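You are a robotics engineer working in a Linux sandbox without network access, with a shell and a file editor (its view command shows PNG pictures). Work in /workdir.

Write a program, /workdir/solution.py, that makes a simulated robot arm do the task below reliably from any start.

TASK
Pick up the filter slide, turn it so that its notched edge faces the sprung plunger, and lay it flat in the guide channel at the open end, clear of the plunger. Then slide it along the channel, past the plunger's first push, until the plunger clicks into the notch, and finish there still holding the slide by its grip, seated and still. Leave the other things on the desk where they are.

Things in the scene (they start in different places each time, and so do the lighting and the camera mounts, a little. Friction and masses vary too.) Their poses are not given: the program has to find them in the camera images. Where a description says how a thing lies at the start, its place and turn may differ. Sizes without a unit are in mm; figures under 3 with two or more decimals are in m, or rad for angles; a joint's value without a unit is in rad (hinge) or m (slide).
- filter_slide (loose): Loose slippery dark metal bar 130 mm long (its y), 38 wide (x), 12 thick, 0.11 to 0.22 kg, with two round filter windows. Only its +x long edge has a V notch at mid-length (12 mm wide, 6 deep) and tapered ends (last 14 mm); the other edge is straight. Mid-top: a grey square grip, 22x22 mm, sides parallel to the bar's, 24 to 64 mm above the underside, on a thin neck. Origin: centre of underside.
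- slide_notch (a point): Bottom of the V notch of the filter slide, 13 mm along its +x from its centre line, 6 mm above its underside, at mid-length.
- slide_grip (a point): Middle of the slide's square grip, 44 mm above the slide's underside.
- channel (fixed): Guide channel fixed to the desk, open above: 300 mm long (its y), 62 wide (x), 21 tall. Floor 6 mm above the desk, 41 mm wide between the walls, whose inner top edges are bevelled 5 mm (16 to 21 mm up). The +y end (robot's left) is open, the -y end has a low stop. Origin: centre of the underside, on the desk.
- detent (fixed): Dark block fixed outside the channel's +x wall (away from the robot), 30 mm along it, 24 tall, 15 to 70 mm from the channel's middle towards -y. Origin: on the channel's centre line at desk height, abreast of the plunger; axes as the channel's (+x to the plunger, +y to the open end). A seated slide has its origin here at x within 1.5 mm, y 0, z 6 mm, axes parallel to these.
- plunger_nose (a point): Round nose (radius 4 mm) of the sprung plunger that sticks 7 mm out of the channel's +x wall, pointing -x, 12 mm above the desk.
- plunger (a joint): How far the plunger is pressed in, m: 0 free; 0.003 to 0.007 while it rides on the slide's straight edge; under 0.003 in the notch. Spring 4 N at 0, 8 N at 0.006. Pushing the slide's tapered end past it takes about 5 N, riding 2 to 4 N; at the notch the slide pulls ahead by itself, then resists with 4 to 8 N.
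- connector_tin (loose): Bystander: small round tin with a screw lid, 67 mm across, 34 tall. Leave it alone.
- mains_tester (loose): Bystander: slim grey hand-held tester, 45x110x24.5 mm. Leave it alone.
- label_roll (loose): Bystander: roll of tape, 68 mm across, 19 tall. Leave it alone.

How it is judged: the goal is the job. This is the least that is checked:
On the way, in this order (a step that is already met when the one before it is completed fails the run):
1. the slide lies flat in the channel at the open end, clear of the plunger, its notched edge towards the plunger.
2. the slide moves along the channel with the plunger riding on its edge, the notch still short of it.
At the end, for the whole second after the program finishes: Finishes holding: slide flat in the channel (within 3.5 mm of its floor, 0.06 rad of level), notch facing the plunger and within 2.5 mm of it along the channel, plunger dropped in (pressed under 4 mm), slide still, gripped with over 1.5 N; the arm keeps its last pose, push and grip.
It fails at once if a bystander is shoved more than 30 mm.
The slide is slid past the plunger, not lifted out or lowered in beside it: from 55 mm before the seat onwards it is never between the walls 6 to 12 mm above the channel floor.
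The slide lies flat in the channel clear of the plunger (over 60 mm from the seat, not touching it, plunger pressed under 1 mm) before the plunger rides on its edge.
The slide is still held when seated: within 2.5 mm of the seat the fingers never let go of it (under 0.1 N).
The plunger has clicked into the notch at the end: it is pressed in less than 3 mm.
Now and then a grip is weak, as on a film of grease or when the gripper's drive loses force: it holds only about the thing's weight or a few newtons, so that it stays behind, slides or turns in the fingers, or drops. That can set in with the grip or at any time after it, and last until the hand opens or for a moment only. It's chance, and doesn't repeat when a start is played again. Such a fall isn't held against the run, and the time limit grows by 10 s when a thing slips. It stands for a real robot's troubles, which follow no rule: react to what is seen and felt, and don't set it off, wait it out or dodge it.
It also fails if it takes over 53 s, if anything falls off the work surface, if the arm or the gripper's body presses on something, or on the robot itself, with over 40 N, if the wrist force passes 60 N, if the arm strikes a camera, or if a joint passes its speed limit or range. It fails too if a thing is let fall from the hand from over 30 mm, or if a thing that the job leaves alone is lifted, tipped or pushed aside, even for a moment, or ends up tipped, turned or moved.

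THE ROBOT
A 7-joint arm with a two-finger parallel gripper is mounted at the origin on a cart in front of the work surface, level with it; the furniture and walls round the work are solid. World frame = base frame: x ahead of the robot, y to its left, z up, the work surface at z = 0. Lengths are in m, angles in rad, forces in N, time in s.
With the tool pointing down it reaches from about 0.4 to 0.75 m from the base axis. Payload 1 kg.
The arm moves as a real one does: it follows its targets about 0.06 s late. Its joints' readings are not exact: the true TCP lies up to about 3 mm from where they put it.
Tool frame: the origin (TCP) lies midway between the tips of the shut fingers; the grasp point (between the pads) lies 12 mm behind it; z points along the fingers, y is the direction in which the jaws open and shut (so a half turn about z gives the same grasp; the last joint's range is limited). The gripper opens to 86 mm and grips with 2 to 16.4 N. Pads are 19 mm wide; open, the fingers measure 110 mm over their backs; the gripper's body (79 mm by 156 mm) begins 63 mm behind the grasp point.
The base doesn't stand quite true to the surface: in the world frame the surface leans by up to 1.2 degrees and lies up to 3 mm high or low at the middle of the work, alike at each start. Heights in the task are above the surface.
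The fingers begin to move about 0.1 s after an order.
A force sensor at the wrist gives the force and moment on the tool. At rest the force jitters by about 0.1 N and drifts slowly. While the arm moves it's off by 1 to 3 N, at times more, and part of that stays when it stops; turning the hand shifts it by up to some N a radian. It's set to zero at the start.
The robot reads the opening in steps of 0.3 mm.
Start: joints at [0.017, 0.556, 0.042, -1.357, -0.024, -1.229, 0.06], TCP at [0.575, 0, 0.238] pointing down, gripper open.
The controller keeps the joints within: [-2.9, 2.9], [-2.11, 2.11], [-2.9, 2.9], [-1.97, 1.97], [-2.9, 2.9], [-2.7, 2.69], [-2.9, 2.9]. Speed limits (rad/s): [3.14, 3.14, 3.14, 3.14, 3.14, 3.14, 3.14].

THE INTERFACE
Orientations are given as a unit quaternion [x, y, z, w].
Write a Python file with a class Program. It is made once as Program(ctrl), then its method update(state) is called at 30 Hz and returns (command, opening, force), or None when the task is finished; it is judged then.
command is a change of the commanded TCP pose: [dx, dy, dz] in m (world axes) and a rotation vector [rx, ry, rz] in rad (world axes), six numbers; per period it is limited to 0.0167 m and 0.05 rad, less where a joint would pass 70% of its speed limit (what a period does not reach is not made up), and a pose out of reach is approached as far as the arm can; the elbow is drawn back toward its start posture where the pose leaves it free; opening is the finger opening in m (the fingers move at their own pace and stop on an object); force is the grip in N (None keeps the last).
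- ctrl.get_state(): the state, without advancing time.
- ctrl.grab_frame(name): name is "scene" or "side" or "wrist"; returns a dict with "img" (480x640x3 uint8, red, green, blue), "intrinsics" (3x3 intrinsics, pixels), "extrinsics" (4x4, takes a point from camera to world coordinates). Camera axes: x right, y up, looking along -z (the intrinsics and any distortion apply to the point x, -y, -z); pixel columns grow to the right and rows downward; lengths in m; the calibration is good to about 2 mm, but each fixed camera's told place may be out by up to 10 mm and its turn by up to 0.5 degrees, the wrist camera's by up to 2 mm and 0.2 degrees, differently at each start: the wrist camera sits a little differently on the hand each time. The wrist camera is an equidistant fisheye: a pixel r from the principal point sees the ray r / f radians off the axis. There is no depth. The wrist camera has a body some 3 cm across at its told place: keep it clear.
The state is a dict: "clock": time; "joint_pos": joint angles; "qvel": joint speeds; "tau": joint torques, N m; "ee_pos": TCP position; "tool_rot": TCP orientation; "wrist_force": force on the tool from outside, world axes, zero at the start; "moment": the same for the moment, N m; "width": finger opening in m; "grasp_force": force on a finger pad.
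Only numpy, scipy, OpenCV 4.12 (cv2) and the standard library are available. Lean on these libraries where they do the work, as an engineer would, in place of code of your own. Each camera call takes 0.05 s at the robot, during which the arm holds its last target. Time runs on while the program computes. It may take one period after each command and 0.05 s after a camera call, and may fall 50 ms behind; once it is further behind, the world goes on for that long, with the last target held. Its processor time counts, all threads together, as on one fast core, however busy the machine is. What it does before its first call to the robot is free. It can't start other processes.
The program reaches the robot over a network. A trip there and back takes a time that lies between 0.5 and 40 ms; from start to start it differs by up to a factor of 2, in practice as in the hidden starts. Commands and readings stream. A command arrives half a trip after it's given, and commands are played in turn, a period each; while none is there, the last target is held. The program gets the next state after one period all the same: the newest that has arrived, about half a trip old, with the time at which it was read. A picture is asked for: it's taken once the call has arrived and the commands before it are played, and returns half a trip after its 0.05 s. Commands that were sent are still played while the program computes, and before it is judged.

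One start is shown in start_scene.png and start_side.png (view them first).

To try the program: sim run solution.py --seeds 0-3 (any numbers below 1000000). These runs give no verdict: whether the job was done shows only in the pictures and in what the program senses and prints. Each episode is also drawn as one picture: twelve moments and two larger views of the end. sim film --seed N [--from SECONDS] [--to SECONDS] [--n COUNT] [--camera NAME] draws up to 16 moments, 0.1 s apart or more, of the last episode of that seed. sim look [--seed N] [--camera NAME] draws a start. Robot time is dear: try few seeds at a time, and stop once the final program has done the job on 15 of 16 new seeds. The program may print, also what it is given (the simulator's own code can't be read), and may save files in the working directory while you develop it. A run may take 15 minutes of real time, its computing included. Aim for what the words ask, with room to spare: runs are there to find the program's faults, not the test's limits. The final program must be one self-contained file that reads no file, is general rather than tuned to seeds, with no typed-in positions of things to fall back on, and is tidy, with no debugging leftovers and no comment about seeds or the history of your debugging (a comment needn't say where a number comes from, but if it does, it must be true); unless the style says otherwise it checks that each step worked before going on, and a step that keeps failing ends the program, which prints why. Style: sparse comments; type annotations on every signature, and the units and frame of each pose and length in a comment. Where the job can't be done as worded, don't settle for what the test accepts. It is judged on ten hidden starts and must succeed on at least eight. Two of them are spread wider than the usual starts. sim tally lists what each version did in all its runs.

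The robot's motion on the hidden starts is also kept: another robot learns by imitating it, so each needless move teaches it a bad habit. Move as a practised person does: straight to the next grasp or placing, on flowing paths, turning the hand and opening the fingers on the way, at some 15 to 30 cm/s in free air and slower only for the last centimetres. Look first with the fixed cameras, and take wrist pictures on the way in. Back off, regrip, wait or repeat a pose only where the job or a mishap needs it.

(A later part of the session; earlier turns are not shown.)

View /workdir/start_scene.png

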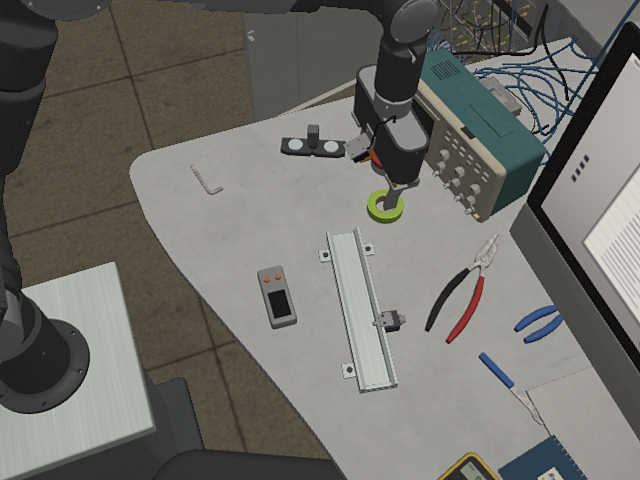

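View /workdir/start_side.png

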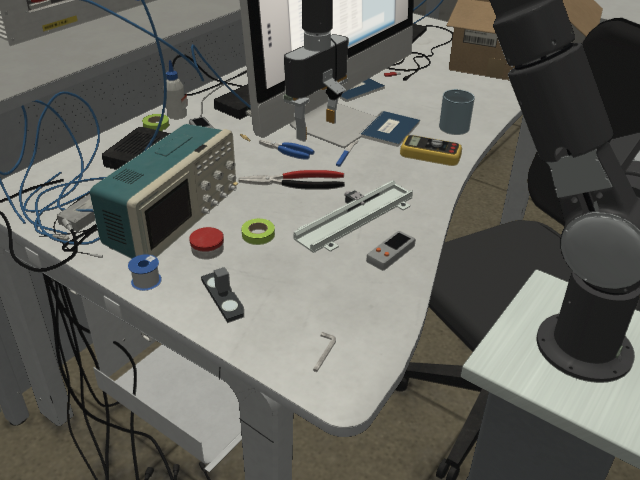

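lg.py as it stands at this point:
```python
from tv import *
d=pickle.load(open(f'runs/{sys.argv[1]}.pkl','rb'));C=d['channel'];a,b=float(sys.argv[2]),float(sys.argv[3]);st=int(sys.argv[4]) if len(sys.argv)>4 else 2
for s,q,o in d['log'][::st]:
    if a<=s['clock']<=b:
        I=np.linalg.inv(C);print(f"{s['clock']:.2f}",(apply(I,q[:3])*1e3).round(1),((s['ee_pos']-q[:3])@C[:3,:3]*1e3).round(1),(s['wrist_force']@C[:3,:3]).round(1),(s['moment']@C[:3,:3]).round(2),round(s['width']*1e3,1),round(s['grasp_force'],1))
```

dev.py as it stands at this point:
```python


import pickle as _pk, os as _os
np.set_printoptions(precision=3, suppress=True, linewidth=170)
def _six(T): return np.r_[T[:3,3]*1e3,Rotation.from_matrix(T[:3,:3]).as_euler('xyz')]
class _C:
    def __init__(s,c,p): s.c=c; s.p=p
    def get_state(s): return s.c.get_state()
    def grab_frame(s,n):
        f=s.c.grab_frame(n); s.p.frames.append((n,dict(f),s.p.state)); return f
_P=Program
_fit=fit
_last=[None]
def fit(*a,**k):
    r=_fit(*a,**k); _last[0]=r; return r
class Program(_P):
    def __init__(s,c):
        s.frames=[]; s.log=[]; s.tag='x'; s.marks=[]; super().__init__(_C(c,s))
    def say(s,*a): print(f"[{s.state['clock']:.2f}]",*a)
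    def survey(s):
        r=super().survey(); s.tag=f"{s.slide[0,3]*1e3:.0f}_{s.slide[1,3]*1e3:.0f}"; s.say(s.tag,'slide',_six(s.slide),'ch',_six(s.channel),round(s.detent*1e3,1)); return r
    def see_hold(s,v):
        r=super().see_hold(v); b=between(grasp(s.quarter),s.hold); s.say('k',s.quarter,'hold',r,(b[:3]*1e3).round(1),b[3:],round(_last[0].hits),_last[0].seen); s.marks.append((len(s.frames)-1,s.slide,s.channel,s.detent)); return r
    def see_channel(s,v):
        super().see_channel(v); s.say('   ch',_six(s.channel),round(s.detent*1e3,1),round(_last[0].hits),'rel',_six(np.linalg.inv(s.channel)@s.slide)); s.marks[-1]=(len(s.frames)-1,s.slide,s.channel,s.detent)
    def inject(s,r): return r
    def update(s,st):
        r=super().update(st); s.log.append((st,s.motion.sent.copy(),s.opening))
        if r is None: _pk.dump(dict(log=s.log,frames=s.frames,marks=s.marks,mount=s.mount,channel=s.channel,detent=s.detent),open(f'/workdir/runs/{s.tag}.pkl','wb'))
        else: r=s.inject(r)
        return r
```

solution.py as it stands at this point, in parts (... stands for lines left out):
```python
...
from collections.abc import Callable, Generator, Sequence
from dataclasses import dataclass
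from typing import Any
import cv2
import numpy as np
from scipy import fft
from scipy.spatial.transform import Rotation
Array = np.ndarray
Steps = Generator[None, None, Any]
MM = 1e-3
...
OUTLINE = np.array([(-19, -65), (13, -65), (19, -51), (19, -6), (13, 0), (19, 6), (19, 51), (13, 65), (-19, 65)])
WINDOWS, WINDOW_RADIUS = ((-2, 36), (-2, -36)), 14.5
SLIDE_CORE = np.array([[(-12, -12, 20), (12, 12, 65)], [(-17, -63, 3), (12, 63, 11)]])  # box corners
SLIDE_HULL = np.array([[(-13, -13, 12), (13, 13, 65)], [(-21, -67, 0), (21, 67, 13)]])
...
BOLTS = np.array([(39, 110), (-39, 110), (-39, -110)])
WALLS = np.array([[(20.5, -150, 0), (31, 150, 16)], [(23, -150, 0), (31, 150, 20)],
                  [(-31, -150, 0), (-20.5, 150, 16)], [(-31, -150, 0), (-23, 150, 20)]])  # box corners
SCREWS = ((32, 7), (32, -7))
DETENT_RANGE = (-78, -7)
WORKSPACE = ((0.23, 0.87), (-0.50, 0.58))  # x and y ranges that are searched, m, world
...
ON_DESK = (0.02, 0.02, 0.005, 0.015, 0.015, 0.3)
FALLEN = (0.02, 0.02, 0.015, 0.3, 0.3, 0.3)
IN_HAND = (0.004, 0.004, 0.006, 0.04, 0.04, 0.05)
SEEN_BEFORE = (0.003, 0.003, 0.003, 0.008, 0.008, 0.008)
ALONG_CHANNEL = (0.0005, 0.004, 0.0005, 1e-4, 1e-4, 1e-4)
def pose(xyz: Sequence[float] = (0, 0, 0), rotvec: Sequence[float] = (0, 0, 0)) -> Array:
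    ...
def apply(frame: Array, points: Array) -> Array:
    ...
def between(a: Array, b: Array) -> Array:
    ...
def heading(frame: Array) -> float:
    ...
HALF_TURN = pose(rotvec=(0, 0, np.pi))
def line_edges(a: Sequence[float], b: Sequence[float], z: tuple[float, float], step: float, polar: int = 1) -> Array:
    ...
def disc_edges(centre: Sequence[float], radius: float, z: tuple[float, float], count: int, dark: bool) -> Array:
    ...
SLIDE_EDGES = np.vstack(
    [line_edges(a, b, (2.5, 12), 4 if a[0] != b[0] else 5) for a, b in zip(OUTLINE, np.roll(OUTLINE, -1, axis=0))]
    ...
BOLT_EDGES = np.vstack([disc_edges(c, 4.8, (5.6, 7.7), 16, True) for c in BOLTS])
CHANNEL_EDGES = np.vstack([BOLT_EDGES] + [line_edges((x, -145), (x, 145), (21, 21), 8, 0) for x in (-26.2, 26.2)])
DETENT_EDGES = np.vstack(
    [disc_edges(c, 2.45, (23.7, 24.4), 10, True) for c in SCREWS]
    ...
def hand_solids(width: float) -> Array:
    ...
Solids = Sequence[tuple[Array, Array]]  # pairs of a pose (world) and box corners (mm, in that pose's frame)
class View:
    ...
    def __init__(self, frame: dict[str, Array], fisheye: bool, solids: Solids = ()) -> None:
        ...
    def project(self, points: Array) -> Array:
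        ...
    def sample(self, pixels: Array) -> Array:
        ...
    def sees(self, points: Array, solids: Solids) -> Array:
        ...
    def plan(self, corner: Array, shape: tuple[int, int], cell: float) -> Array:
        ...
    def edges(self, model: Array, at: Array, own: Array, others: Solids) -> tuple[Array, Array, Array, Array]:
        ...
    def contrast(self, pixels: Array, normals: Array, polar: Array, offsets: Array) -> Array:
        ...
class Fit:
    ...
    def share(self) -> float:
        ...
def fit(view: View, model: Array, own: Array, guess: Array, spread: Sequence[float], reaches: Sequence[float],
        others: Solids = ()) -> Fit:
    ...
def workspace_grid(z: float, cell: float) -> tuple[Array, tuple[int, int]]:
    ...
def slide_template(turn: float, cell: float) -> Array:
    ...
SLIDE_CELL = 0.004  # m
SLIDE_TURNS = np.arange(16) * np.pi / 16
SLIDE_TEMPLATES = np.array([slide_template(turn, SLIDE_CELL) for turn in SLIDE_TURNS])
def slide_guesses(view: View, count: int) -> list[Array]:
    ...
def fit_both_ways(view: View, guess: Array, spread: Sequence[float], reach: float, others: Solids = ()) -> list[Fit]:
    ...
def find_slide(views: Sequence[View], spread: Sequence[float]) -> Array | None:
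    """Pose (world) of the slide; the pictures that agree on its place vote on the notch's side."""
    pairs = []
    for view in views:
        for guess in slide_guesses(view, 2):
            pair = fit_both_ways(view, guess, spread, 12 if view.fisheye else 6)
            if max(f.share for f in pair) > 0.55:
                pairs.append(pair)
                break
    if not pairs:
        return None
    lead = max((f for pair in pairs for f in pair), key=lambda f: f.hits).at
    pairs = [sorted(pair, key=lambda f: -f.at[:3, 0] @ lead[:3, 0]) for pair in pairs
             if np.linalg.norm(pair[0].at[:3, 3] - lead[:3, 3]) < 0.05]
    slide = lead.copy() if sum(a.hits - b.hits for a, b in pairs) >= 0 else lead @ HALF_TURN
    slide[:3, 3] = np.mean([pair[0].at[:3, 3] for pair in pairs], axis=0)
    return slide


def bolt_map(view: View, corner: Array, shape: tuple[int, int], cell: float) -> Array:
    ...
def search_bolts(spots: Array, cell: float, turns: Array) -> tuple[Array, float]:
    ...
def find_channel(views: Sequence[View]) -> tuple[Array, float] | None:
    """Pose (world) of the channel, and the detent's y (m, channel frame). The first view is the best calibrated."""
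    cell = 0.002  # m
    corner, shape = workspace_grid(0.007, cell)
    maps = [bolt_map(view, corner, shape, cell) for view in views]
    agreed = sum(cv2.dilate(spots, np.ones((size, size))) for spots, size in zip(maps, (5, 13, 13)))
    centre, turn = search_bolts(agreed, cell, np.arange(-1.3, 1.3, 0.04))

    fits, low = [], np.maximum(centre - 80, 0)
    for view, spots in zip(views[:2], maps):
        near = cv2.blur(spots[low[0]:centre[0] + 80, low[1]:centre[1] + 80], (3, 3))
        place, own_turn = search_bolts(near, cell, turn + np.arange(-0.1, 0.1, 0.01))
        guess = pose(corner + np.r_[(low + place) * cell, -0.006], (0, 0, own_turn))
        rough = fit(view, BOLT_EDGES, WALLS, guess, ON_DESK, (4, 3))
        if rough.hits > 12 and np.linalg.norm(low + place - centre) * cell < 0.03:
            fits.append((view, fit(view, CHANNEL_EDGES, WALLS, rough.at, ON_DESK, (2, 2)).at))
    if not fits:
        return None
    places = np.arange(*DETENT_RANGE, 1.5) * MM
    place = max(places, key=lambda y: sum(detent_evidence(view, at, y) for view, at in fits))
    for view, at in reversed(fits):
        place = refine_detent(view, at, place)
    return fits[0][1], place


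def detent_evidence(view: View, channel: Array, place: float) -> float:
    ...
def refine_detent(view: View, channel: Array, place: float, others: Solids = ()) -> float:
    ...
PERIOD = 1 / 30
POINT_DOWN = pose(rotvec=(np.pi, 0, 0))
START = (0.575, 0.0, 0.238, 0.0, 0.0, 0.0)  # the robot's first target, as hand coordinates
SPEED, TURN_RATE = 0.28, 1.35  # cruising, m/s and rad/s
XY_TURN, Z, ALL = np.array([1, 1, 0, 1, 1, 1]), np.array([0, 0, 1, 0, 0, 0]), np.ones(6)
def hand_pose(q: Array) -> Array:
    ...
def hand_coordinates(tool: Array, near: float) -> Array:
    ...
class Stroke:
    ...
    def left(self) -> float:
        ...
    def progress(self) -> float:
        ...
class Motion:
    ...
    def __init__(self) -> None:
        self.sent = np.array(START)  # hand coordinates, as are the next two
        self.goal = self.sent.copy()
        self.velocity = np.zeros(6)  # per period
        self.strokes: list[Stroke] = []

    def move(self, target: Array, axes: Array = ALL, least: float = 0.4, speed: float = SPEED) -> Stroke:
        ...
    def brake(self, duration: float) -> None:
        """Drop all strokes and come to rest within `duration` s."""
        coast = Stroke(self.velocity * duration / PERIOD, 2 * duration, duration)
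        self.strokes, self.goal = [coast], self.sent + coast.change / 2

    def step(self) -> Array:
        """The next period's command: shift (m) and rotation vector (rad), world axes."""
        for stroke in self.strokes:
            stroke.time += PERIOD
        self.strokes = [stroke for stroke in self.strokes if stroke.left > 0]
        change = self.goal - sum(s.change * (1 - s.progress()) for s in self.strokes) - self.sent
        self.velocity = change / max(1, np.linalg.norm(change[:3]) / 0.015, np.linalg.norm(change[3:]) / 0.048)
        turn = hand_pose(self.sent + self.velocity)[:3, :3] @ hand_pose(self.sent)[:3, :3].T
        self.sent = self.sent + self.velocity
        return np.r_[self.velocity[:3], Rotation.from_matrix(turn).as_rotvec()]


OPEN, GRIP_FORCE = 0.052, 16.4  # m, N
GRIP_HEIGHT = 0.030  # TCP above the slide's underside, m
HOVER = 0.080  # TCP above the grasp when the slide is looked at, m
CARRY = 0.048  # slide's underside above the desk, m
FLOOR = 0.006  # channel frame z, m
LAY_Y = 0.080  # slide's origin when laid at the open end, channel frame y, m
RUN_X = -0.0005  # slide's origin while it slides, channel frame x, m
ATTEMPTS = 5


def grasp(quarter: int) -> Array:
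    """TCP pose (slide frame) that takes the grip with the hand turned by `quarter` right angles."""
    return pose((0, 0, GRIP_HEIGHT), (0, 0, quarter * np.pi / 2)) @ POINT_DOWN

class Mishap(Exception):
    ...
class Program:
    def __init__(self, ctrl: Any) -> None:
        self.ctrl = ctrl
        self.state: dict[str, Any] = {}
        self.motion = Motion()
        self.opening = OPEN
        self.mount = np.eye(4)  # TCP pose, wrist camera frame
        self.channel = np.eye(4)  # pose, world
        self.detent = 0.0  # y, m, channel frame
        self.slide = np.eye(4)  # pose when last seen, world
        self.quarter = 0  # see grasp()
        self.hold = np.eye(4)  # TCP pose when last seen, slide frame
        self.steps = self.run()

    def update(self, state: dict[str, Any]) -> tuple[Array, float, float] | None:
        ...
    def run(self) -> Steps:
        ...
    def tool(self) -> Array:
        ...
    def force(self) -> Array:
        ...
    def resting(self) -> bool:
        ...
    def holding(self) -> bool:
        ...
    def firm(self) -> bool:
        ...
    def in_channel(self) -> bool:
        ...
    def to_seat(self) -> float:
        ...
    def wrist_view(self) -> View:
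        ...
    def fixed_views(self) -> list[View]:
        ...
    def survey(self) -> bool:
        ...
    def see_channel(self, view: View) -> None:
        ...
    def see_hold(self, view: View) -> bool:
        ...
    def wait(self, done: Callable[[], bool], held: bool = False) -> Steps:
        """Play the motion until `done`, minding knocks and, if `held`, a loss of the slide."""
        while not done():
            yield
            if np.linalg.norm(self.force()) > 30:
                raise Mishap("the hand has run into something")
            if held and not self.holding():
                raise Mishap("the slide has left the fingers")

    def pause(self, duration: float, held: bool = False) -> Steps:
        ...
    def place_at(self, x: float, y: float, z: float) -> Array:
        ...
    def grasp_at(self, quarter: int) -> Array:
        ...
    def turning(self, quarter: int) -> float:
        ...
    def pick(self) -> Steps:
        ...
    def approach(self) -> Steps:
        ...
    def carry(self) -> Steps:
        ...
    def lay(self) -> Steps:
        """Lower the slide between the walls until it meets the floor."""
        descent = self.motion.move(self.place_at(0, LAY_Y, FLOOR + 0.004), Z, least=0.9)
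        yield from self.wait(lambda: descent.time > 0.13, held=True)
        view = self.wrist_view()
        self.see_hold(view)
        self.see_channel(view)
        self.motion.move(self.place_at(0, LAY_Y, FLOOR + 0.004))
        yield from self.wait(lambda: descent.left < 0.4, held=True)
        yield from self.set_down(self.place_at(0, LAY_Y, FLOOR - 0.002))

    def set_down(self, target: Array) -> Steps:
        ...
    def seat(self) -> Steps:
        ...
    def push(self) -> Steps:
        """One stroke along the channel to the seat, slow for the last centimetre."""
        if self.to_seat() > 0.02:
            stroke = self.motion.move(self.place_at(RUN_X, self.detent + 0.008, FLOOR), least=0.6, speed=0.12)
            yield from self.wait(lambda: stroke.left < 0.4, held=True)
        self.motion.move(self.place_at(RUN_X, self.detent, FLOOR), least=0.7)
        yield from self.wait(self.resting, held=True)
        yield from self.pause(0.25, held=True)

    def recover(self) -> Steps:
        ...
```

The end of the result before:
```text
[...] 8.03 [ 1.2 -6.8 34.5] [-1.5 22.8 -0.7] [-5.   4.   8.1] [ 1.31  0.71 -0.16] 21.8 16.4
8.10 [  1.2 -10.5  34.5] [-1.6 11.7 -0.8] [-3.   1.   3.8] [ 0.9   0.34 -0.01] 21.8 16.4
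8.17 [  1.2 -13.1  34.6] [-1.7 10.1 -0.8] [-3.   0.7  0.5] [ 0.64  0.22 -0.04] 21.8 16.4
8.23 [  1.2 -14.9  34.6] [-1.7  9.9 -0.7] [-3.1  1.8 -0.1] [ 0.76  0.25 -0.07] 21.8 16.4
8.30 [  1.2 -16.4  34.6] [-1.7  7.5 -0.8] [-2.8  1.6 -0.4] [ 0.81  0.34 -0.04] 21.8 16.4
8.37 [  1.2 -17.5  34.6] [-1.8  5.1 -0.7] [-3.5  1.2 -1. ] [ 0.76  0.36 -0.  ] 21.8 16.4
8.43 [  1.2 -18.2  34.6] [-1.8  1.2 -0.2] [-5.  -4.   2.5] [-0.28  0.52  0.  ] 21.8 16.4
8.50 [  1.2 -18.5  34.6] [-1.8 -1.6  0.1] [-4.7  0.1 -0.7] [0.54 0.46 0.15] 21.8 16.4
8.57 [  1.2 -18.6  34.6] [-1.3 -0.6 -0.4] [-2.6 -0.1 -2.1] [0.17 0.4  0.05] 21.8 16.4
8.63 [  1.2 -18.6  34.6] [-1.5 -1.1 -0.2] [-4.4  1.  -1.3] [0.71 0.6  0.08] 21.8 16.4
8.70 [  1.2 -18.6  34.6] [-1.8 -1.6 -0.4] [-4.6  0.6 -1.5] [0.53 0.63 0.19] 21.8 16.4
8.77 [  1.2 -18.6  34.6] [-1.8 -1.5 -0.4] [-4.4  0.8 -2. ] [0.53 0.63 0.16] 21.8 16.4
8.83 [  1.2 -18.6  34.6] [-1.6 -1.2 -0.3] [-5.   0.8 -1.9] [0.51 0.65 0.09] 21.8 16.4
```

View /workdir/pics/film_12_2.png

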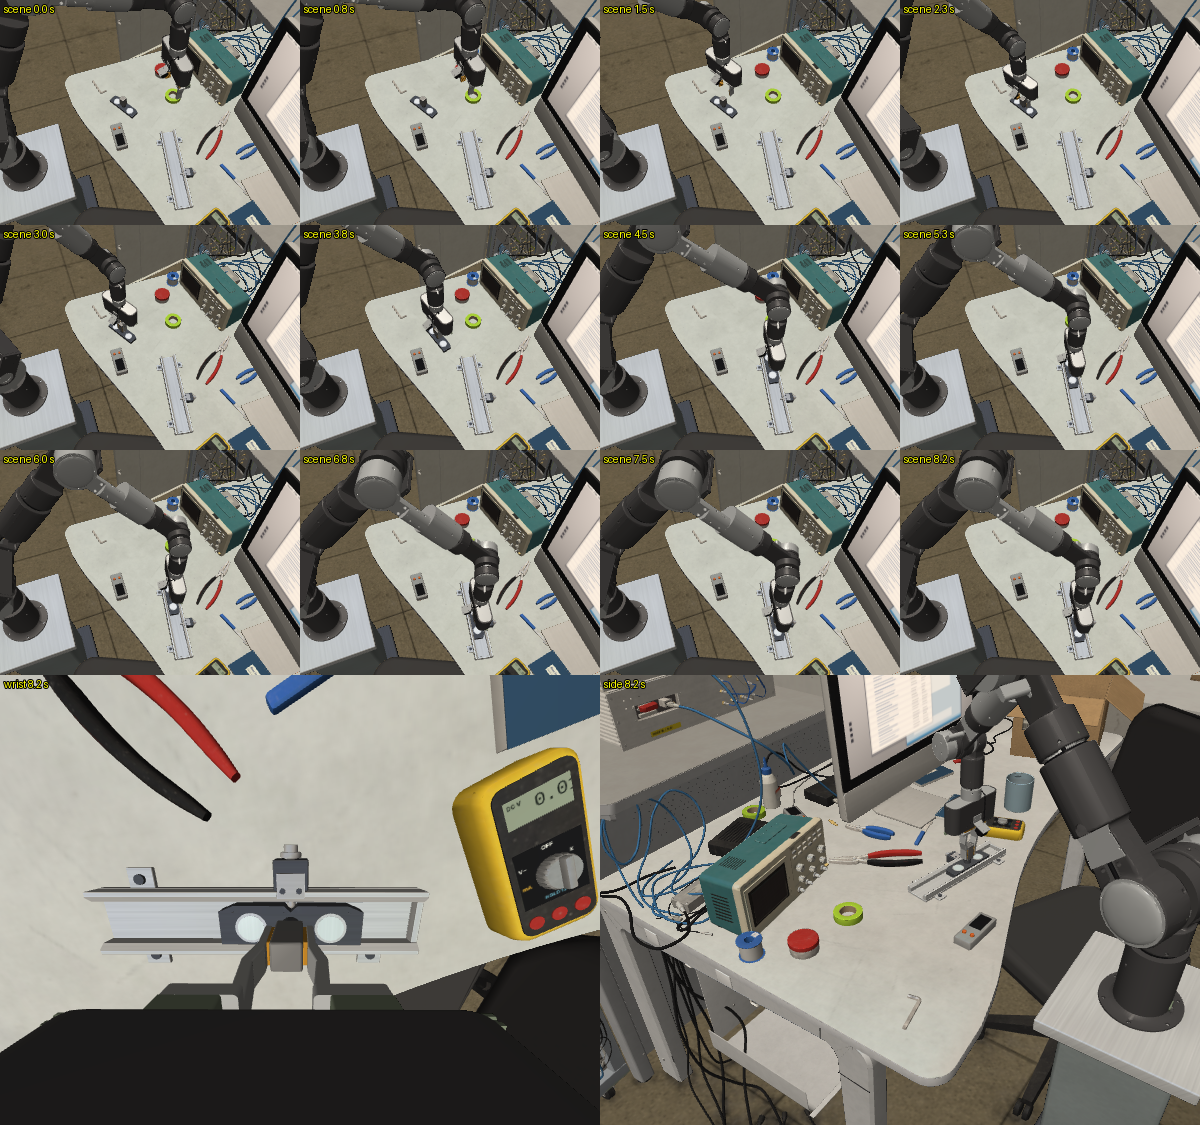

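```bash
cd /workdir; cat > ed.py <<'E'
class F:
    def __init__(s,n): s.n=n; s.s=open(n).read()
    def rep(s,a,b):
        assert s.s.count(a)==1,(s.s.count(a),a)
        s.s=s.s.replace(a,b)
    def sub(s,a,b,new):
        i=s.s.index(a);j=s.s.index(b,i) if b else len(s.s); s.s=s.s[:i]+new+s.s[j:]
    def save(s):
        open(s.n,'w').write(s.s); open('try.py','w').write(s.s+open('dev.py').read())
E
python3 - <<'E'
from ed import F
d=open('dev.py').read()
d=d.replace("""        r=super().update(st); s.log""","""        r=super().update(st)
        if r is None:
            s.after=getattr(s,'after',0)+1
            if s.after<35: r=(np.zeros(6),s.opening,GRIP_FORCE)
            else:
                P=np.array([l[0]['ee_pos'] for l in s.log[-34:]]); s.say('after: range mm',np.ptp(P,axis=0)*1e3,'vmax',np.linalg.norm(np.diff(P,axis=0),axis=1).max()*3e4,'F',s.force().round(1))
                v=s.wrist_view(); s.see_hold(v); s.see_channel(v); s.say('final to_seat',round(s.to_seat()*1e3,2))
        s.log""")
open('dev.py','w').write(d)
f=F('solution.py')
f.rep("""  # hand coordinates, as are the next two
        self.goal = self.sent.copy()
""","""  # hand coordinates, as are the next three
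        self.goal = self.sent.copy()
        self.give = np.zeros(6)  # yielded to contact forces
""")
f.rep("self.sent + coast.change / 2","self.sent - self.give + coast.change / 2")
f.rep("change = self.goal - sum(","change = self.goal + self.give - sum(")
f.rep("RUN_X = -0.0005","RUN_X = -0.001")
f.rep("ATTEMPTS = 5","""PRESS = 0.0007  # how far below the floor the slide is aimed, m
COMPLIANCE = np.array([0.0002, 0, 0.0003])  # in the channel, m/N, channel axes
KNOCK = 35  # N
ATTEMPTS = 5""")
f.rep("""        self.steps = self.run()
""","""        self.unloaded: Array | None = None  # force reading without contact, N, channel axes; None: no yielding
        self.steps = self.run()
""")
f.rep("""            return None
        return self.motion.step()""","""            return None
        load = np.zeros(3) if self.unloaded is None else np.clip(self.force() - self.unloaded, -12, 12)
        self.motion.give[:3] += 0.2 * (self.channel[:3, :3] @ (COMPLIANCE * load) - self.motion.give[:3])
        return self.motion.step()""")
f.rep("np.linalg.norm(self.force()) > 30","np.linalg.norm(self.force()) > KNOCK")
f.sub("        yield from self.wait(lambda: descent.left < 0.4, held=True)","    def seat","""        yield from self.wait(lambda: descent.left < 0.5, held=True)
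        yield from self.set_down(self.place_at(0, LAY_Y, FLOOR - PRESS))

    def set_down(self, target: Array) -> Steps:
        \"\"\"Go down to `target` (hand coordinates), or until the slide meets something, and yield from then on.\"\"\"
        descent = self.motion.move(target, least=0.5, speed=0.1)
        readings = []
        while descent.left > 0:
            readings.append(self.force())
            if len(readings) >= 6:
                self.unloaded = np.median(readings, axis=0)
                if min(readings[-1][2], readings[-2][2]) - self.unloaded[2] > 5:
                    self.motion.brake(PERIOD)
                    return
            yield

""")
f.rep("self.detent + 0.008, FLOOR), least=0.6, speed=0.12)","self.detent + 0.006, FLOOR - PRESS), speed=0.08)")
f.rep("self.place_at(RUN_X, self.detent, FLOOR), least=0.7","self.place_at(RUN_X, self.detent, FLOOR - PRESS), least=0.6")
f.save()
E
sim run try.py --seeds 1-2;  python3 lg.py 425_145 5.2 10 2; echo; python3 lg.py 532_274 5.6 10.1 2
```

```text
seed 1: ran (10.97 s, 0.18 s of it while the program computed)
  peaks (forces smoothed over 0.04 s; joint_speed as a share of its limit): {'wrist_N': 14.79, 'joint_speed': 0.23}
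  printed:
    [0.12] 532_274 slide [532.097 273.833   3.038  -0.002  -0.017   1.838] ch [552.707 -83.394   3.246   0.008  -0.008   0.229] -46.5
    [3.40] k -1 hold True [ 0.2  2.5 -0.3] [-0.005 -0.005 -0.   ] 67 69
    [4.93] k -1 hold True [ 0.2  2.5 -0.1] [-0.003 -0.008 -0.002] 64 68
    [4.93]    ch [555.189 -82.622   2.287   0.009  -0.004   0.231] -46.9 35 rel [ 0.717 83.224 54.203 -0.005 -0.012  0.014]
    [5.83] k -1 hold True [ 0.2  2.6 -0.1] [-0.004 -0.01  -0.   ] 58 68
    [5.83]    ch [555.247 -82.359   2.214   0.01   -0.002   0.232] -46.9 22 rel [ 0.665 79.131  6.278 -0.004 -0.003  0.001]
    [8.39] k -1 hold True [0.2 2.5 0.2] [-0.004 -0.02  -0.002] 53 68
    [8.39]    ch [554.293 -83.048   2.248   0.008   0.001   0.232] -46.5 33 rel [ -1.096 -47.386   6.725  -0.007   0.     -0.002]
    Seated, -0.9 mm from the plunger, gripped with 16.4 N.
    [9.59] after: range mm [0.248 0.075 0.089] vmax 2.213845809599188 F [-5.9  3.8  9. ]
    [9.59] k -1 hold True [0.2 2.5 0.4] [-0.002 -0.021 -0.002] 52 68
    [9.59]    ch [554.403 -83.053   1.973   0.006   0.002   0.232] -46.4 33 rel [ -1.101 -47.398   7.088  -0.005   0.004  -0.   ]
    [9.59] final to_seat -1.05
seed 2: ran (10.22 s, 0.07 s of it while the program computed)
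  peaks (forces smoothed over 0.04 s; joint_speed as a share of its limit): {'wrist_N': 13.92, 'joint_speed': 0.24}
  printed:
    [0.12] 425_145 slide [424.591 144.942   2.787   0.006  -0.002   0.487] ch [ 517.982 -186.896    2.529    0.001   -0.002   -0.2  ] -30.3
    [3.10] k 0 hold True [ 0.6  1.2 -0.2] [ 0.004 -0.006  0.   ] 78 90
    [4.41] k 0 hold True [ 0.6  1.2 -0.3] [ 0.005 -0.008  0.   ] 78 90
    [4.41]    ch [ 516.851 -185.674    1.545    0.001   -0.002   -0.2  ] -30.0 34 rel [-0.503 77.893 51.059 -0.003 -0.004  0.003]
    [5.31] k 0 hold True [ 0.7  1.1 -0.4] [ 0.004 -0.    -0.001] 56 69
    [5.31]    ch [ 517.025 -185.036    1.777    0.003   -0.002   -0.199] -30.0 32 rel [ 0.513 78.98   5.445 -0.001  0.006 -0.002]
    [7.64] k 0 hold True [ 0.6  1.3 -0.2] [ 0.009 -0.006  0.001] 72 90
    [7.64]    ch [ 516.154 -185.169    1.105    0.005    0.002   -0.2  ] -29.8 33 rel [ -1.087 -30.369   7.083  -0.008  -0.007   0.003]
    Seated, -0.6 mm from the plunger, gripped with 16.4 N.
    [8.84] after: range mm [0.875 0.443 1.181] vmax 5.225596031281829 F [-2.1  0.2 -1.1]
    [8.84] k 0 hold True [ 0.8  1.  -0.4] [ 0.001  0.001 -0.002] 82 90
    [8.84]    ch [ 516.197 -185.143    1.149    0.005    0.003   -0.2  ] -29.8 32 rel [ -0.797 -29.861   5.863   0.     -0.002  -0.   ]
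    [8.84] final to_seat -0.09
seed 1 drawn, picture: /workdir/pics/film_14_1.png
seed 2 drawn, picture: /workdir/pics/film_14_2.png
2 run
5.21 [ 1.1 78.5 35.6] [-0.3  0.   0.6] [ 0.  -0.5 -0.5] [-0.    0.   -0.01] 21.8 16.4
5.28 [ 1.1 78.5 35.7] [ 0.5 -0.1  0.5] [ 0.4 -0.4 -0.3] [-0.01 -0.04 -0.  ] 21.8 16.4
5.41 [ 1.1 78.4 36.2] [ 0.8 -0.2 -0.2] [-0.4  0.4  3.8] [-0.05 -0.    0.01] 21.8 16.4
5.47 [ 1.1 77.9 36.7] [ 0.8  0.3 -0.6] [-0.3  0.1  5.4] [-0.07 -0.02 -0.  ] 21.8 16.4
5.54 [ 1.  76.6 37.3] [ 0.9  1.7 -1.2] [-0.9  0.9  8.1] [ 0.07  0.02 -0.02] 21.8 16.4
5.61 [ 1.  74.2 37.7] [ 1.   4.  -1.7] [-0.8  1.8  7.8] [ 0.1   0.02 -0.03] 21.8 16.4
5.67 [ 1.  70.7 37.8] [ 1.   6.4 -1.7] [0.6 1.4 5.3] [ 0.04 -0.09  0.01] 21.8 16.4
5.74 [ 1.1 66.3 37.8] [ 0.5  7.8 -1.7] [0.8 0.9 5.3] [ 0.02 -0.07  0.03] 21.8 16.4
5.81 [ 1.  61.2 37.8] [ 0.4  8.6 -1.7] [0.2 1.4 4.8] [ 0.04 -0.08  0.  ] 21.8 16.4
5.88 [ 1.  55.9 37.8] [ 0.3  9.1 -1.7] [0.7 0.3 5.6] [ 0.04 -0.09  0.01] 21.8 16.4
5.94 [ 0.9 50.5 37.8] [ 0.2  8.9 -1.8] [-0.   0.6  5. ] [ 0.01 -0.07  0.01] 21.8 16.4
6.01 [ 0.9 45.2 37.8] [ 0.1  8.6 -1.7] [-0.1  0.9  4.6] [ 0.01 -0.07  0.01] 21.8 16.4
6.08 [ 0.8 39.9 37.9] [ 0.1  8.4 -1.9] [-0.7  1.1  5.8] [ 0.01 -0.08  0.02] 21.8 16.4
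6.14 [ 0.7 34.5 37.9] [ 0.1  8.5 -1.9] [0.  1.  4.9] [ 0.02 -0.07  0.02] 21.8 16.4
6.21 [ 0.7 29.2 37.9] [-0.1  8.5 -1.8] [-0.   1.1  4.4] [ 0.   -0.07  0.01] 21.8 16.4
6.28 [ 0.7 23.9 37.7] [-0.4  8.3 -1.7] [ 0.6 -0.6  2.9] [-0.04 -0.06  0.01] 21.8 16.4
6.34 [ 0.6 18.5 37.8] [-0.8 10.4 -1.5] [-0.3  5.7  4.4] [ 0.89  0.15 -0.02] 21.8 16.4
6.41 [ 0.5 13.2 38. ] [-0.8 14.  -1.6] [-1.7  6.6  6. ] [ 1.03  0.35 -0.03] 21.8 16.4
6.47 [ 0.4  7.9 38.2] [-0.8 15.3 -1.6] [-0.4  5.7  5.8] [ 1.2   0.41 -0.07] 21.8 16.4
6.54 [ 0.3  2.5 38.4] [-0.7 18.6 -1.7] [-0.6  9.8  6.1] [ 1.54  0.37 -0.09] 21.8 16.4
6.61 [ 0.3 -2.8 38.3] [-0.8 17.2 -1.8] [-0.7  7.1  4.5] [ 1.22  0.2  -0.13] 21.8 16.4
6.67 [ 0.4 -8.1 37.8] [-1.  13.6 -1.4] [1.3 4.8 1.5] [ 1.1  -0.2  -0.03] 21.8 16.4
6.74 [  0.6 -13.1  37.5] [-1.3 13.1 -1.1] [3.3 5.2 0.7] [ 1.02 -0.42 -0.01] 21.8 16.4
6.81 [  0.7 -17.5  37.5] [-1.4 13.1 -1. ] [3.3 6.2 2.8] [ 1.05 -0.35 -0.04] 21.8 16.4
6.88 [  0.7 -21.2  37.5] [-1.4 11.8 -1. ] [2.4 5.2 2.6] [ 1.05 -0.31 -0.02] 21.8 16.4
6.94 [  0.7 -24.2  37.3] [-1.4 10.1 -0.8] [2.1 4.8 0.4] [ 0.99 -0.33 -0.01] 21.8 16.4
7.01 [  0.7 -26.6  37. ] [-1.5  8.8 -0.5] [ 2.4  4.  -0.7] [ 0.97 -0.39  0.01] 21.8 16.4
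7.08 [  0.7 -28.4  36.7] [-1.5  7.3  0. ] [ 2.   4.1 -2. ] [ 0.97 -0.36 -0.02] 21.8 16.4
7.14 [  0.7 -29.6  36.6] [-1.5  4.9  0.7] [ 2.5  4.2 -1.4] [ 0.81 -0.23 -0.02] 21.8 16.4
7.21 [  0.6 -30.4  36.5] [-1.4 -0.7  1.6] [ 0.9 -1.4 -0.4] [-0.12 -0.11 -0.01] 21.8 16.4
7.28 [  0.5 -30.7  36.8] [-1.3 -1.3  1.5] [0.1 1.5 1.5] [0.61 0.01 0.06] 21.8 16.4
7.34 [  0.4 -30.8  36.6] [-1.1 -0.2  0.9] [-0.6  1.  -1.2] [ 0.1   0.02 -0.01] 21.8 16.4
7.41 [  0.4 -30.8  36.6] [-1.2 -0.8  0.8] [ 0.4  2.2 -0.7] [ 0.52 -0.07  0.04] 21.8 16.4
7.47 [  0.4 -30.8  36.6] [-1.1 -0.7  0.7] [-0.1  0.9 -0.7] [ 0.21  0.02 -0.05] 21.8 16.4
7.54 [  0.3 -30.8  36.6] [-1.1 -0.6  0.6] [-0.2  1.2 -0.8] [ 0.32  0.04 -0.02] 21.8 16.4
7.61 [  0.3 -30.8  36.6] [-1.  -0.6  0.5] [-0.2  0.8 -0.7] [ 0.2   0.08 -0.03] 21.8 16.4
7.74 [  0.3 -30.8  36.6] [-1.  -0.6  0.4] [-0.5  0.5 -1. ] [ 0.18  0.12 -0.01] 21.8 16.4
7.81 [  0.3 -30.8  36.6] [-0.9 -0.6  0.4] [-0.9  0.4 -0.8] [0.13 0.17 0.01] 21.8 16.4
7.88 [  0.3 -30.8  36.6] [-0.9 -0.4  0.2] [-1.1  0.3 -0.9] [0.16 0.23 0.02] 21.8 16.4
7.94 [  0.3 -30.8  36.6] [-0.7 -0.3  0. ] [-1.1  0.2 -1.1] [0.15 0.25 0.02] 21.8 16.4
8.01 [  0.3 -30.8  36.6] [-0.5 -0.1 -0. ] [-1.1  0.4 -0.8] [0.18 0.28 0.01] 21.8 16.4
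8.07 [  0.3 -30.8  36.6] [-0.4 -0.  -0.1] [-1.4  0.6 -0.4] [0.17 0.34 0.01] 21.8 16.4
8.14 [  0.3 -30.8  36.6] [-0.4 -0.1 -0.2] [-1.7  0.6 -0.4] [ 0.18  0.4  -0.01] 21.8 16.4
8.21 [  0.3 -30.8  36.6] [-0.4 -0.1 -0.3] [-2.   0.5 -0.6] [0.18 0.44 0.02] 21.8 16.4
8.28 [  0.3 -30.8  36.6] [-0.4 -0.1 -0.4] [-2.2  0.4 -0.6] [0.18 0.48 0.04] 21.8 16.4
8.34 [  0.3 -30.8  36.6] [-0.3 -0.1 -0.5] [-2.4  0.6 -0.6] [0.2  0.55 0.02] 21.8 16.4
8.41 [  0.3 -30.8  36.6] [-0.3 -0.1 -0.6] [-2.5  0.6 -0.3] [0.21 0.61 0.04] 21.8 16.4
8.47 [  0.3 -30.8  36.6] [-0.2 -0.1 -0.6] [-2.5  0.8  0.5] [0.2  0.66 0.02] 21.8 16.4
8.54 [  0.3 -30.8  36.6] [-0.3 -0.1 -0.7] [-2.5  1.   1.1] [0.17 0.65 0.02] 21.8 16.4
8.61 [  0.3 -30.8  36.6] [-0.3 -0.  -0.7] [-2.7  0.9  1.7] [0.16 0.67 0.01] 21.8 16.4
8.68 [  0.3 -30.8  36.6] [-0.3  0.  -0.7] [-2.5  0.9  1. ] [0.13 0.64 0.02] 21.8 16.4
8.74 [  0.3 -30.8  36.6] [-0.3  0.  -0.6] [-2.3  0.6 -0.3] [0.15 0.58 0.02] 21.8 16.4
8.81 [  0.3 -30.8  36.6] [-0.3 -0.  -0.6] [-2.   0.  -1.1] [0.16 0.53 0.01] 21.8 16.4

5.62 [-1.8 79.9 36.8] [-0.3 -0.   3.6] [-2.3  1.  -1.8] [-0.02  0.01 -0.04] 21.8 16.4
5.69 [-1.8 79.9 36. ] [-0.3  0.1  1.5] [-1.9  0.6 -2.1] [-0.04  0.02 -0.04] 21.8 16.4
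5.76 [-1.8 79.9 36.2] [ 0.4 -0.4  0.8] [-1.3  0.5 -1.2] [-0.06 -0.08 -0.02] 21.8 16.4
5.83 [-1.9 79.9 36.7] [ 0.7 -0.6  0.2] [-2.2  1.2  5. ] [ 0.09 -0.01 -0.01] 21.8 16.4
5.96 [-1.9 79.6 37.6] [ 0.9 -0.2 -0.8] [-3.2  1.8  9.6] [ 0.2   0.11 -0.04] 21.8 16.4
6.03 [-2.  78.7 38.3] [ 0.9  0.6 -1.4] [-3.2  2.   9.8] [ 0.26  0.1  -0.05] 21.8 16.4
6.09 [-2.  76.9 38.4] [ 1.   2.4 -1.5] [-2.3  2.1  7.1] [ 0.19 -0.02 -0.04] 21.8 16.4
6.16 [-2.  73.9 38.3] [ 1.1  4.8 -1.4] [-2.1  2.6  6.1] [ 0.22 -0.05 -0.02] 21.8 16.4
6.22 [-2.  69.9 38.4] [ 1.2  6.7 -1.5] [-2.   3.6  7.8] [ 0.25 -0.11 -0.01] 21.8 16.4
6.29 [-2.  65.1 38.6] [ 1.1  8.2 -1.8] [-1.3  3.1  9.1] [ 0.33 -0.2  -0.02] 21.8 16.4
6.36 [-2.  59.9 38.8] [ 0.3  9.  -2. ] [-1.3  3.6  9.9] [ 0.35 -0.26 -0.01] 21.8 16.4
6.42 [-2.  54.5 39. ] [-0.6  9.3 -2.2] [-0.7  3.7  9.7] [ 0.3  -0.2  -0.01] 21.8 16.4
6.49 [-2.  49.2 38.8] [-1.2  9.  -1.9] [-1.2  1.8  6.5] [ 0.18 -0.18 -0.01] 21.8 16.4
6.56 [-2.  43.9 38.4] [-1.2  8.7 -1.5] [-0.8  2.7  4.3] [ 0.09 -0.23 -0.02] 21.8 16.4
6.62 [-2.  38.6 37.8] [-1.3  8.9 -0.9] [-0.1  1.3  1.2] [ 0.02 -0.31 -0.02] 21.8 16.4
6.69 [-2.  33.2 37.2] [-1.3  9.  -0. ] [-1.3  0.5 -0.7] [ 0.04 -0.29 -0.04] 21.8 16.4
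6.76 [-2.1 27.9 36.7] [-1.3  8.6  0.8] [-0.7  0.5 -0.9] [ 0.02 -0.18 -0.04] 21.8 16.4
6.83 [-2.1 22.6 36.2] [-1.3  8.   1. ] [-1.2  1.1 -2.5] [-0.   -0.14 -0.05] 21.8 16.4
6.89 [-2.2 17.2 36.1] [-1.2  7.7  0.8] [-1.5  0.4 -0.3] [-0.03 -0.05 -0.04] 21.8 16.4
6.96 [-2.3 11.9 36.2] [-1.   7.6  0.7] [-2.6  2.   1.4] [-0.06  0.02 -0.03] 21.8 16.4
7.03 [-2.4  6.6 36.3] [-0.8  7.7  0.6] [-2.1  1.5  1.7] [ 0.09  0.12 -0.11] 21.8 16.4
7.09 [-2.5  1.2 36.7] [-1.  10.9  0.5] [-3.2  6.2  4.5] [ 0.87  0.28 -0.07] 21.8 16.4
7.16 [-2.7 -4.1 37.2] [-0.8 14.  -0.3] [-4.1  9.4  6.7] [ 1.19  0.37 -0.12] 21.8 16.4
7.22 [-2.8 -9.4 37.5] [-0.8 16.1 -0.3] [-3.6 11.8  8.5] [ 2.04  0.24 -0.07] 21.8 16.4
7.29 [ -2.9 -14.8  37.9] [-0.5 19.9 -0.4] [-4.8 12.2  7.7] [ 1.89  0.54 -0.2 ] 21.8 16.4
7.36 [ -3.1 -20.1  37.7] [-0.5 16.6 -0.5] [-4.8  7.8  4.1] [ 1.13  0.3  -0.19] 21.8 16.4
7.42 [ -3.  -25.4  37. ] [-0.8 11.9  0.1] [-1.7  4.6 -0.4] [ 0.98 -0.1  -0.07] 21.8 16.4
7.49 [ -2.9 -30.3  36.8] [-0.9 11.4  0.1] [-2.4  5.1  2.1] [ 0.84  0.12 -0.1 ] 21.8 16.4
7.56 [ -3.  -34.5  36.9] [-0.8 10.5 -0.1] [-3.6  6.1  3.4] [ 0.94  0.26 -0.12] 21.8 16.4
7.62 [ -3.  -37.9  36.8] [-0.8  8.  -0. ] [-3.3  5.5  2.3] [ 0.89  0.15 -0.07] 21.8 16.4
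7.69 [ -3.  -40.7  36.7] [-0.9  6.1  0. ] [-2.8  4.5  1.9] [ 0.79  0.13 -0.06] 21.8 16.4
7.76 [ -3.  -42.8  36.7] [-1.   4.8 -0. ] [-2.7  4.   2.8] [ 0.73  0.19 -0.06] 21.8 16.4
7.83 [ -3.  -44.5  36.6] [-1.   2.8  0. ] [-3.1  4.7  1.1] [ 0.51  0.21 -0.05] 21.8 16.4
7.89 [ -3.  -45.7  36.3] [-1.1 -2.   0.9] [-2.8 -0.5 -0.7] [0.18 0.21 0.02] 21.8 16.4
7.96 [ -2.9 -46.4  36.1] [-1.1 -1.2  0.8] [-2.3  1.2 -0.5] [0.14 0.28 0.02] 21.8 16.4
8.03 [ -2.9 -46.8  36.1] [-0.5 -0.3  0.5] [-2.4  1.8 -0.5] [ 0.13  0.25 -0.04] 21.8 16.4
8.09 [ -2.9 -46.8  36.1] [-0.7 -0.5  0.4] [-2.8  2.6  1.7] [0.38 0.21 0.01] 21.8 16.4
8.16 [ -3.  -46.8  36.3] [-0.7 -0.6  0.2] [-3.3  2.2  3.2] [0.29 0.38 0.01] 21.8 16.4
8.22 [ -3.  -46.8  36.6] [-0.6 -0.6 -0.1] [-4.   2.6  4.3] [0.37 0.44 0.  ] 21.8 16.4
8.29 [ -3.1 -46.8  36.9] [-0.5 -0.5 -0.4] [-4.5  2.6  5.6] [0.37 0.51 0.02] 21.8 16.4
8.36 [ -3.2 -46.8  37.2] [-0.4 -0.6 -0.7] [-4.8  2.7  6.6] [0.41 0.59 0.03] 21.8 16.4
8.49 [ -3.2 -46.8  37.2] [-0.3 -0.6 -0.7] [-5.1  3.4  8.2] [0.51 0.64 0.02] 21.8 16.4
8.56 [ -3.2 -46.8  37.2] [-0.3 -0.6 -0.7] [-5.6  3.2  8.6] [0.47 0.71 0.01] 21.8 16.4
8.62 [ -3.2 -46.8  37.2] [-0.3 -0.5 -0.7] [-5.6  3.7  9.6] [0.58 0.76 0.03] 21.8 16.4
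8.69 [ -3.2 -46.8  37.2] [-0.3 -0.6 -0.7] [-6.3  3.9 10.7] [0.61 0.8  0.02] 21.8 16.4
8.76 [ -3.2 -46.8  37.2] [-0.2 -0.6 -0.7] [-6.3  4.1 10.7] [0.64 0.88 0.02] 21.8 16.4
8.82 [ -3.2 -46.8  37.2] [-0.2 -0.6 -0.7] [-6.6  4.  10. ] [0.62 0.89 0.02] 21.8 16.4
8.89 [ -3.2 -46.8  37.2] [-0.2 -0.6 -0.7] [-6.7  4.   9.4] [0.62 0.93 0.02] 21.8 16.4
8.96 [ -3.2 -46.8  37.2] [-0.2 -0.6 -0.7] [-6.8  4.3  9.8] [0.63 0.92 0.02] 21.8 16.4
9.03 [ -3.2 -46.8  37.2] [-0.2 -0.6 -0.7] [-6.5  4.   9.3] [0.59 0.91 0.01] 21.8 16.4
9.09 [ -3.2 -46.8  37.2] [-0.2 -0.6 -0.7] [-6.4  3.9  9.1] [0.59 0.88 0.02] 21.8 16.4
9.16 [ -3.2 -46.8  37.2] [-0.2 -0.6 -0.6] [-6.3  3.9  9.4] [0.59 0.85 0.01] 21.8 16.4
9.22 [ -3.2 -46.8  37.2] [-0.1 -0.6 -0.6] [-6.2  3.9  9.3] [0.56 0.84 0.01] 21.8 16.4
9.29 [ -3.2 -46.8  37.2] [-0.1 -0.6 -0.6] [-6.2  4.   8.9] [0.55 0.84 0.02] 21.8 16.4
9.36 [ -3.2 -46.8  37.2] [-0.2 -0.6 -0.7] [-6.2  3.8  9.1] [0.56 0.81 0.01] 21.8 16.4
9.43 [ -3.2 -46.8  37.2] [-0.1 -0.6 -0.7] [-6.2  3.9  9. ] [0.55 0.79 0.02] 21.8 16.4
9.49 [ -3.2 -46.8  37.2] [-0.1 -0.6 -0.6] [-6.   3.8  8.7] [0.52 0.8  0.02] 21.8 16.4
9.56 [ -3.2 -46.8  37.2] [-0.1 -0.6 -0.6] [-5.8  3.7  8.9] [0.53 0.78 0.03] 21.8 16.4
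```

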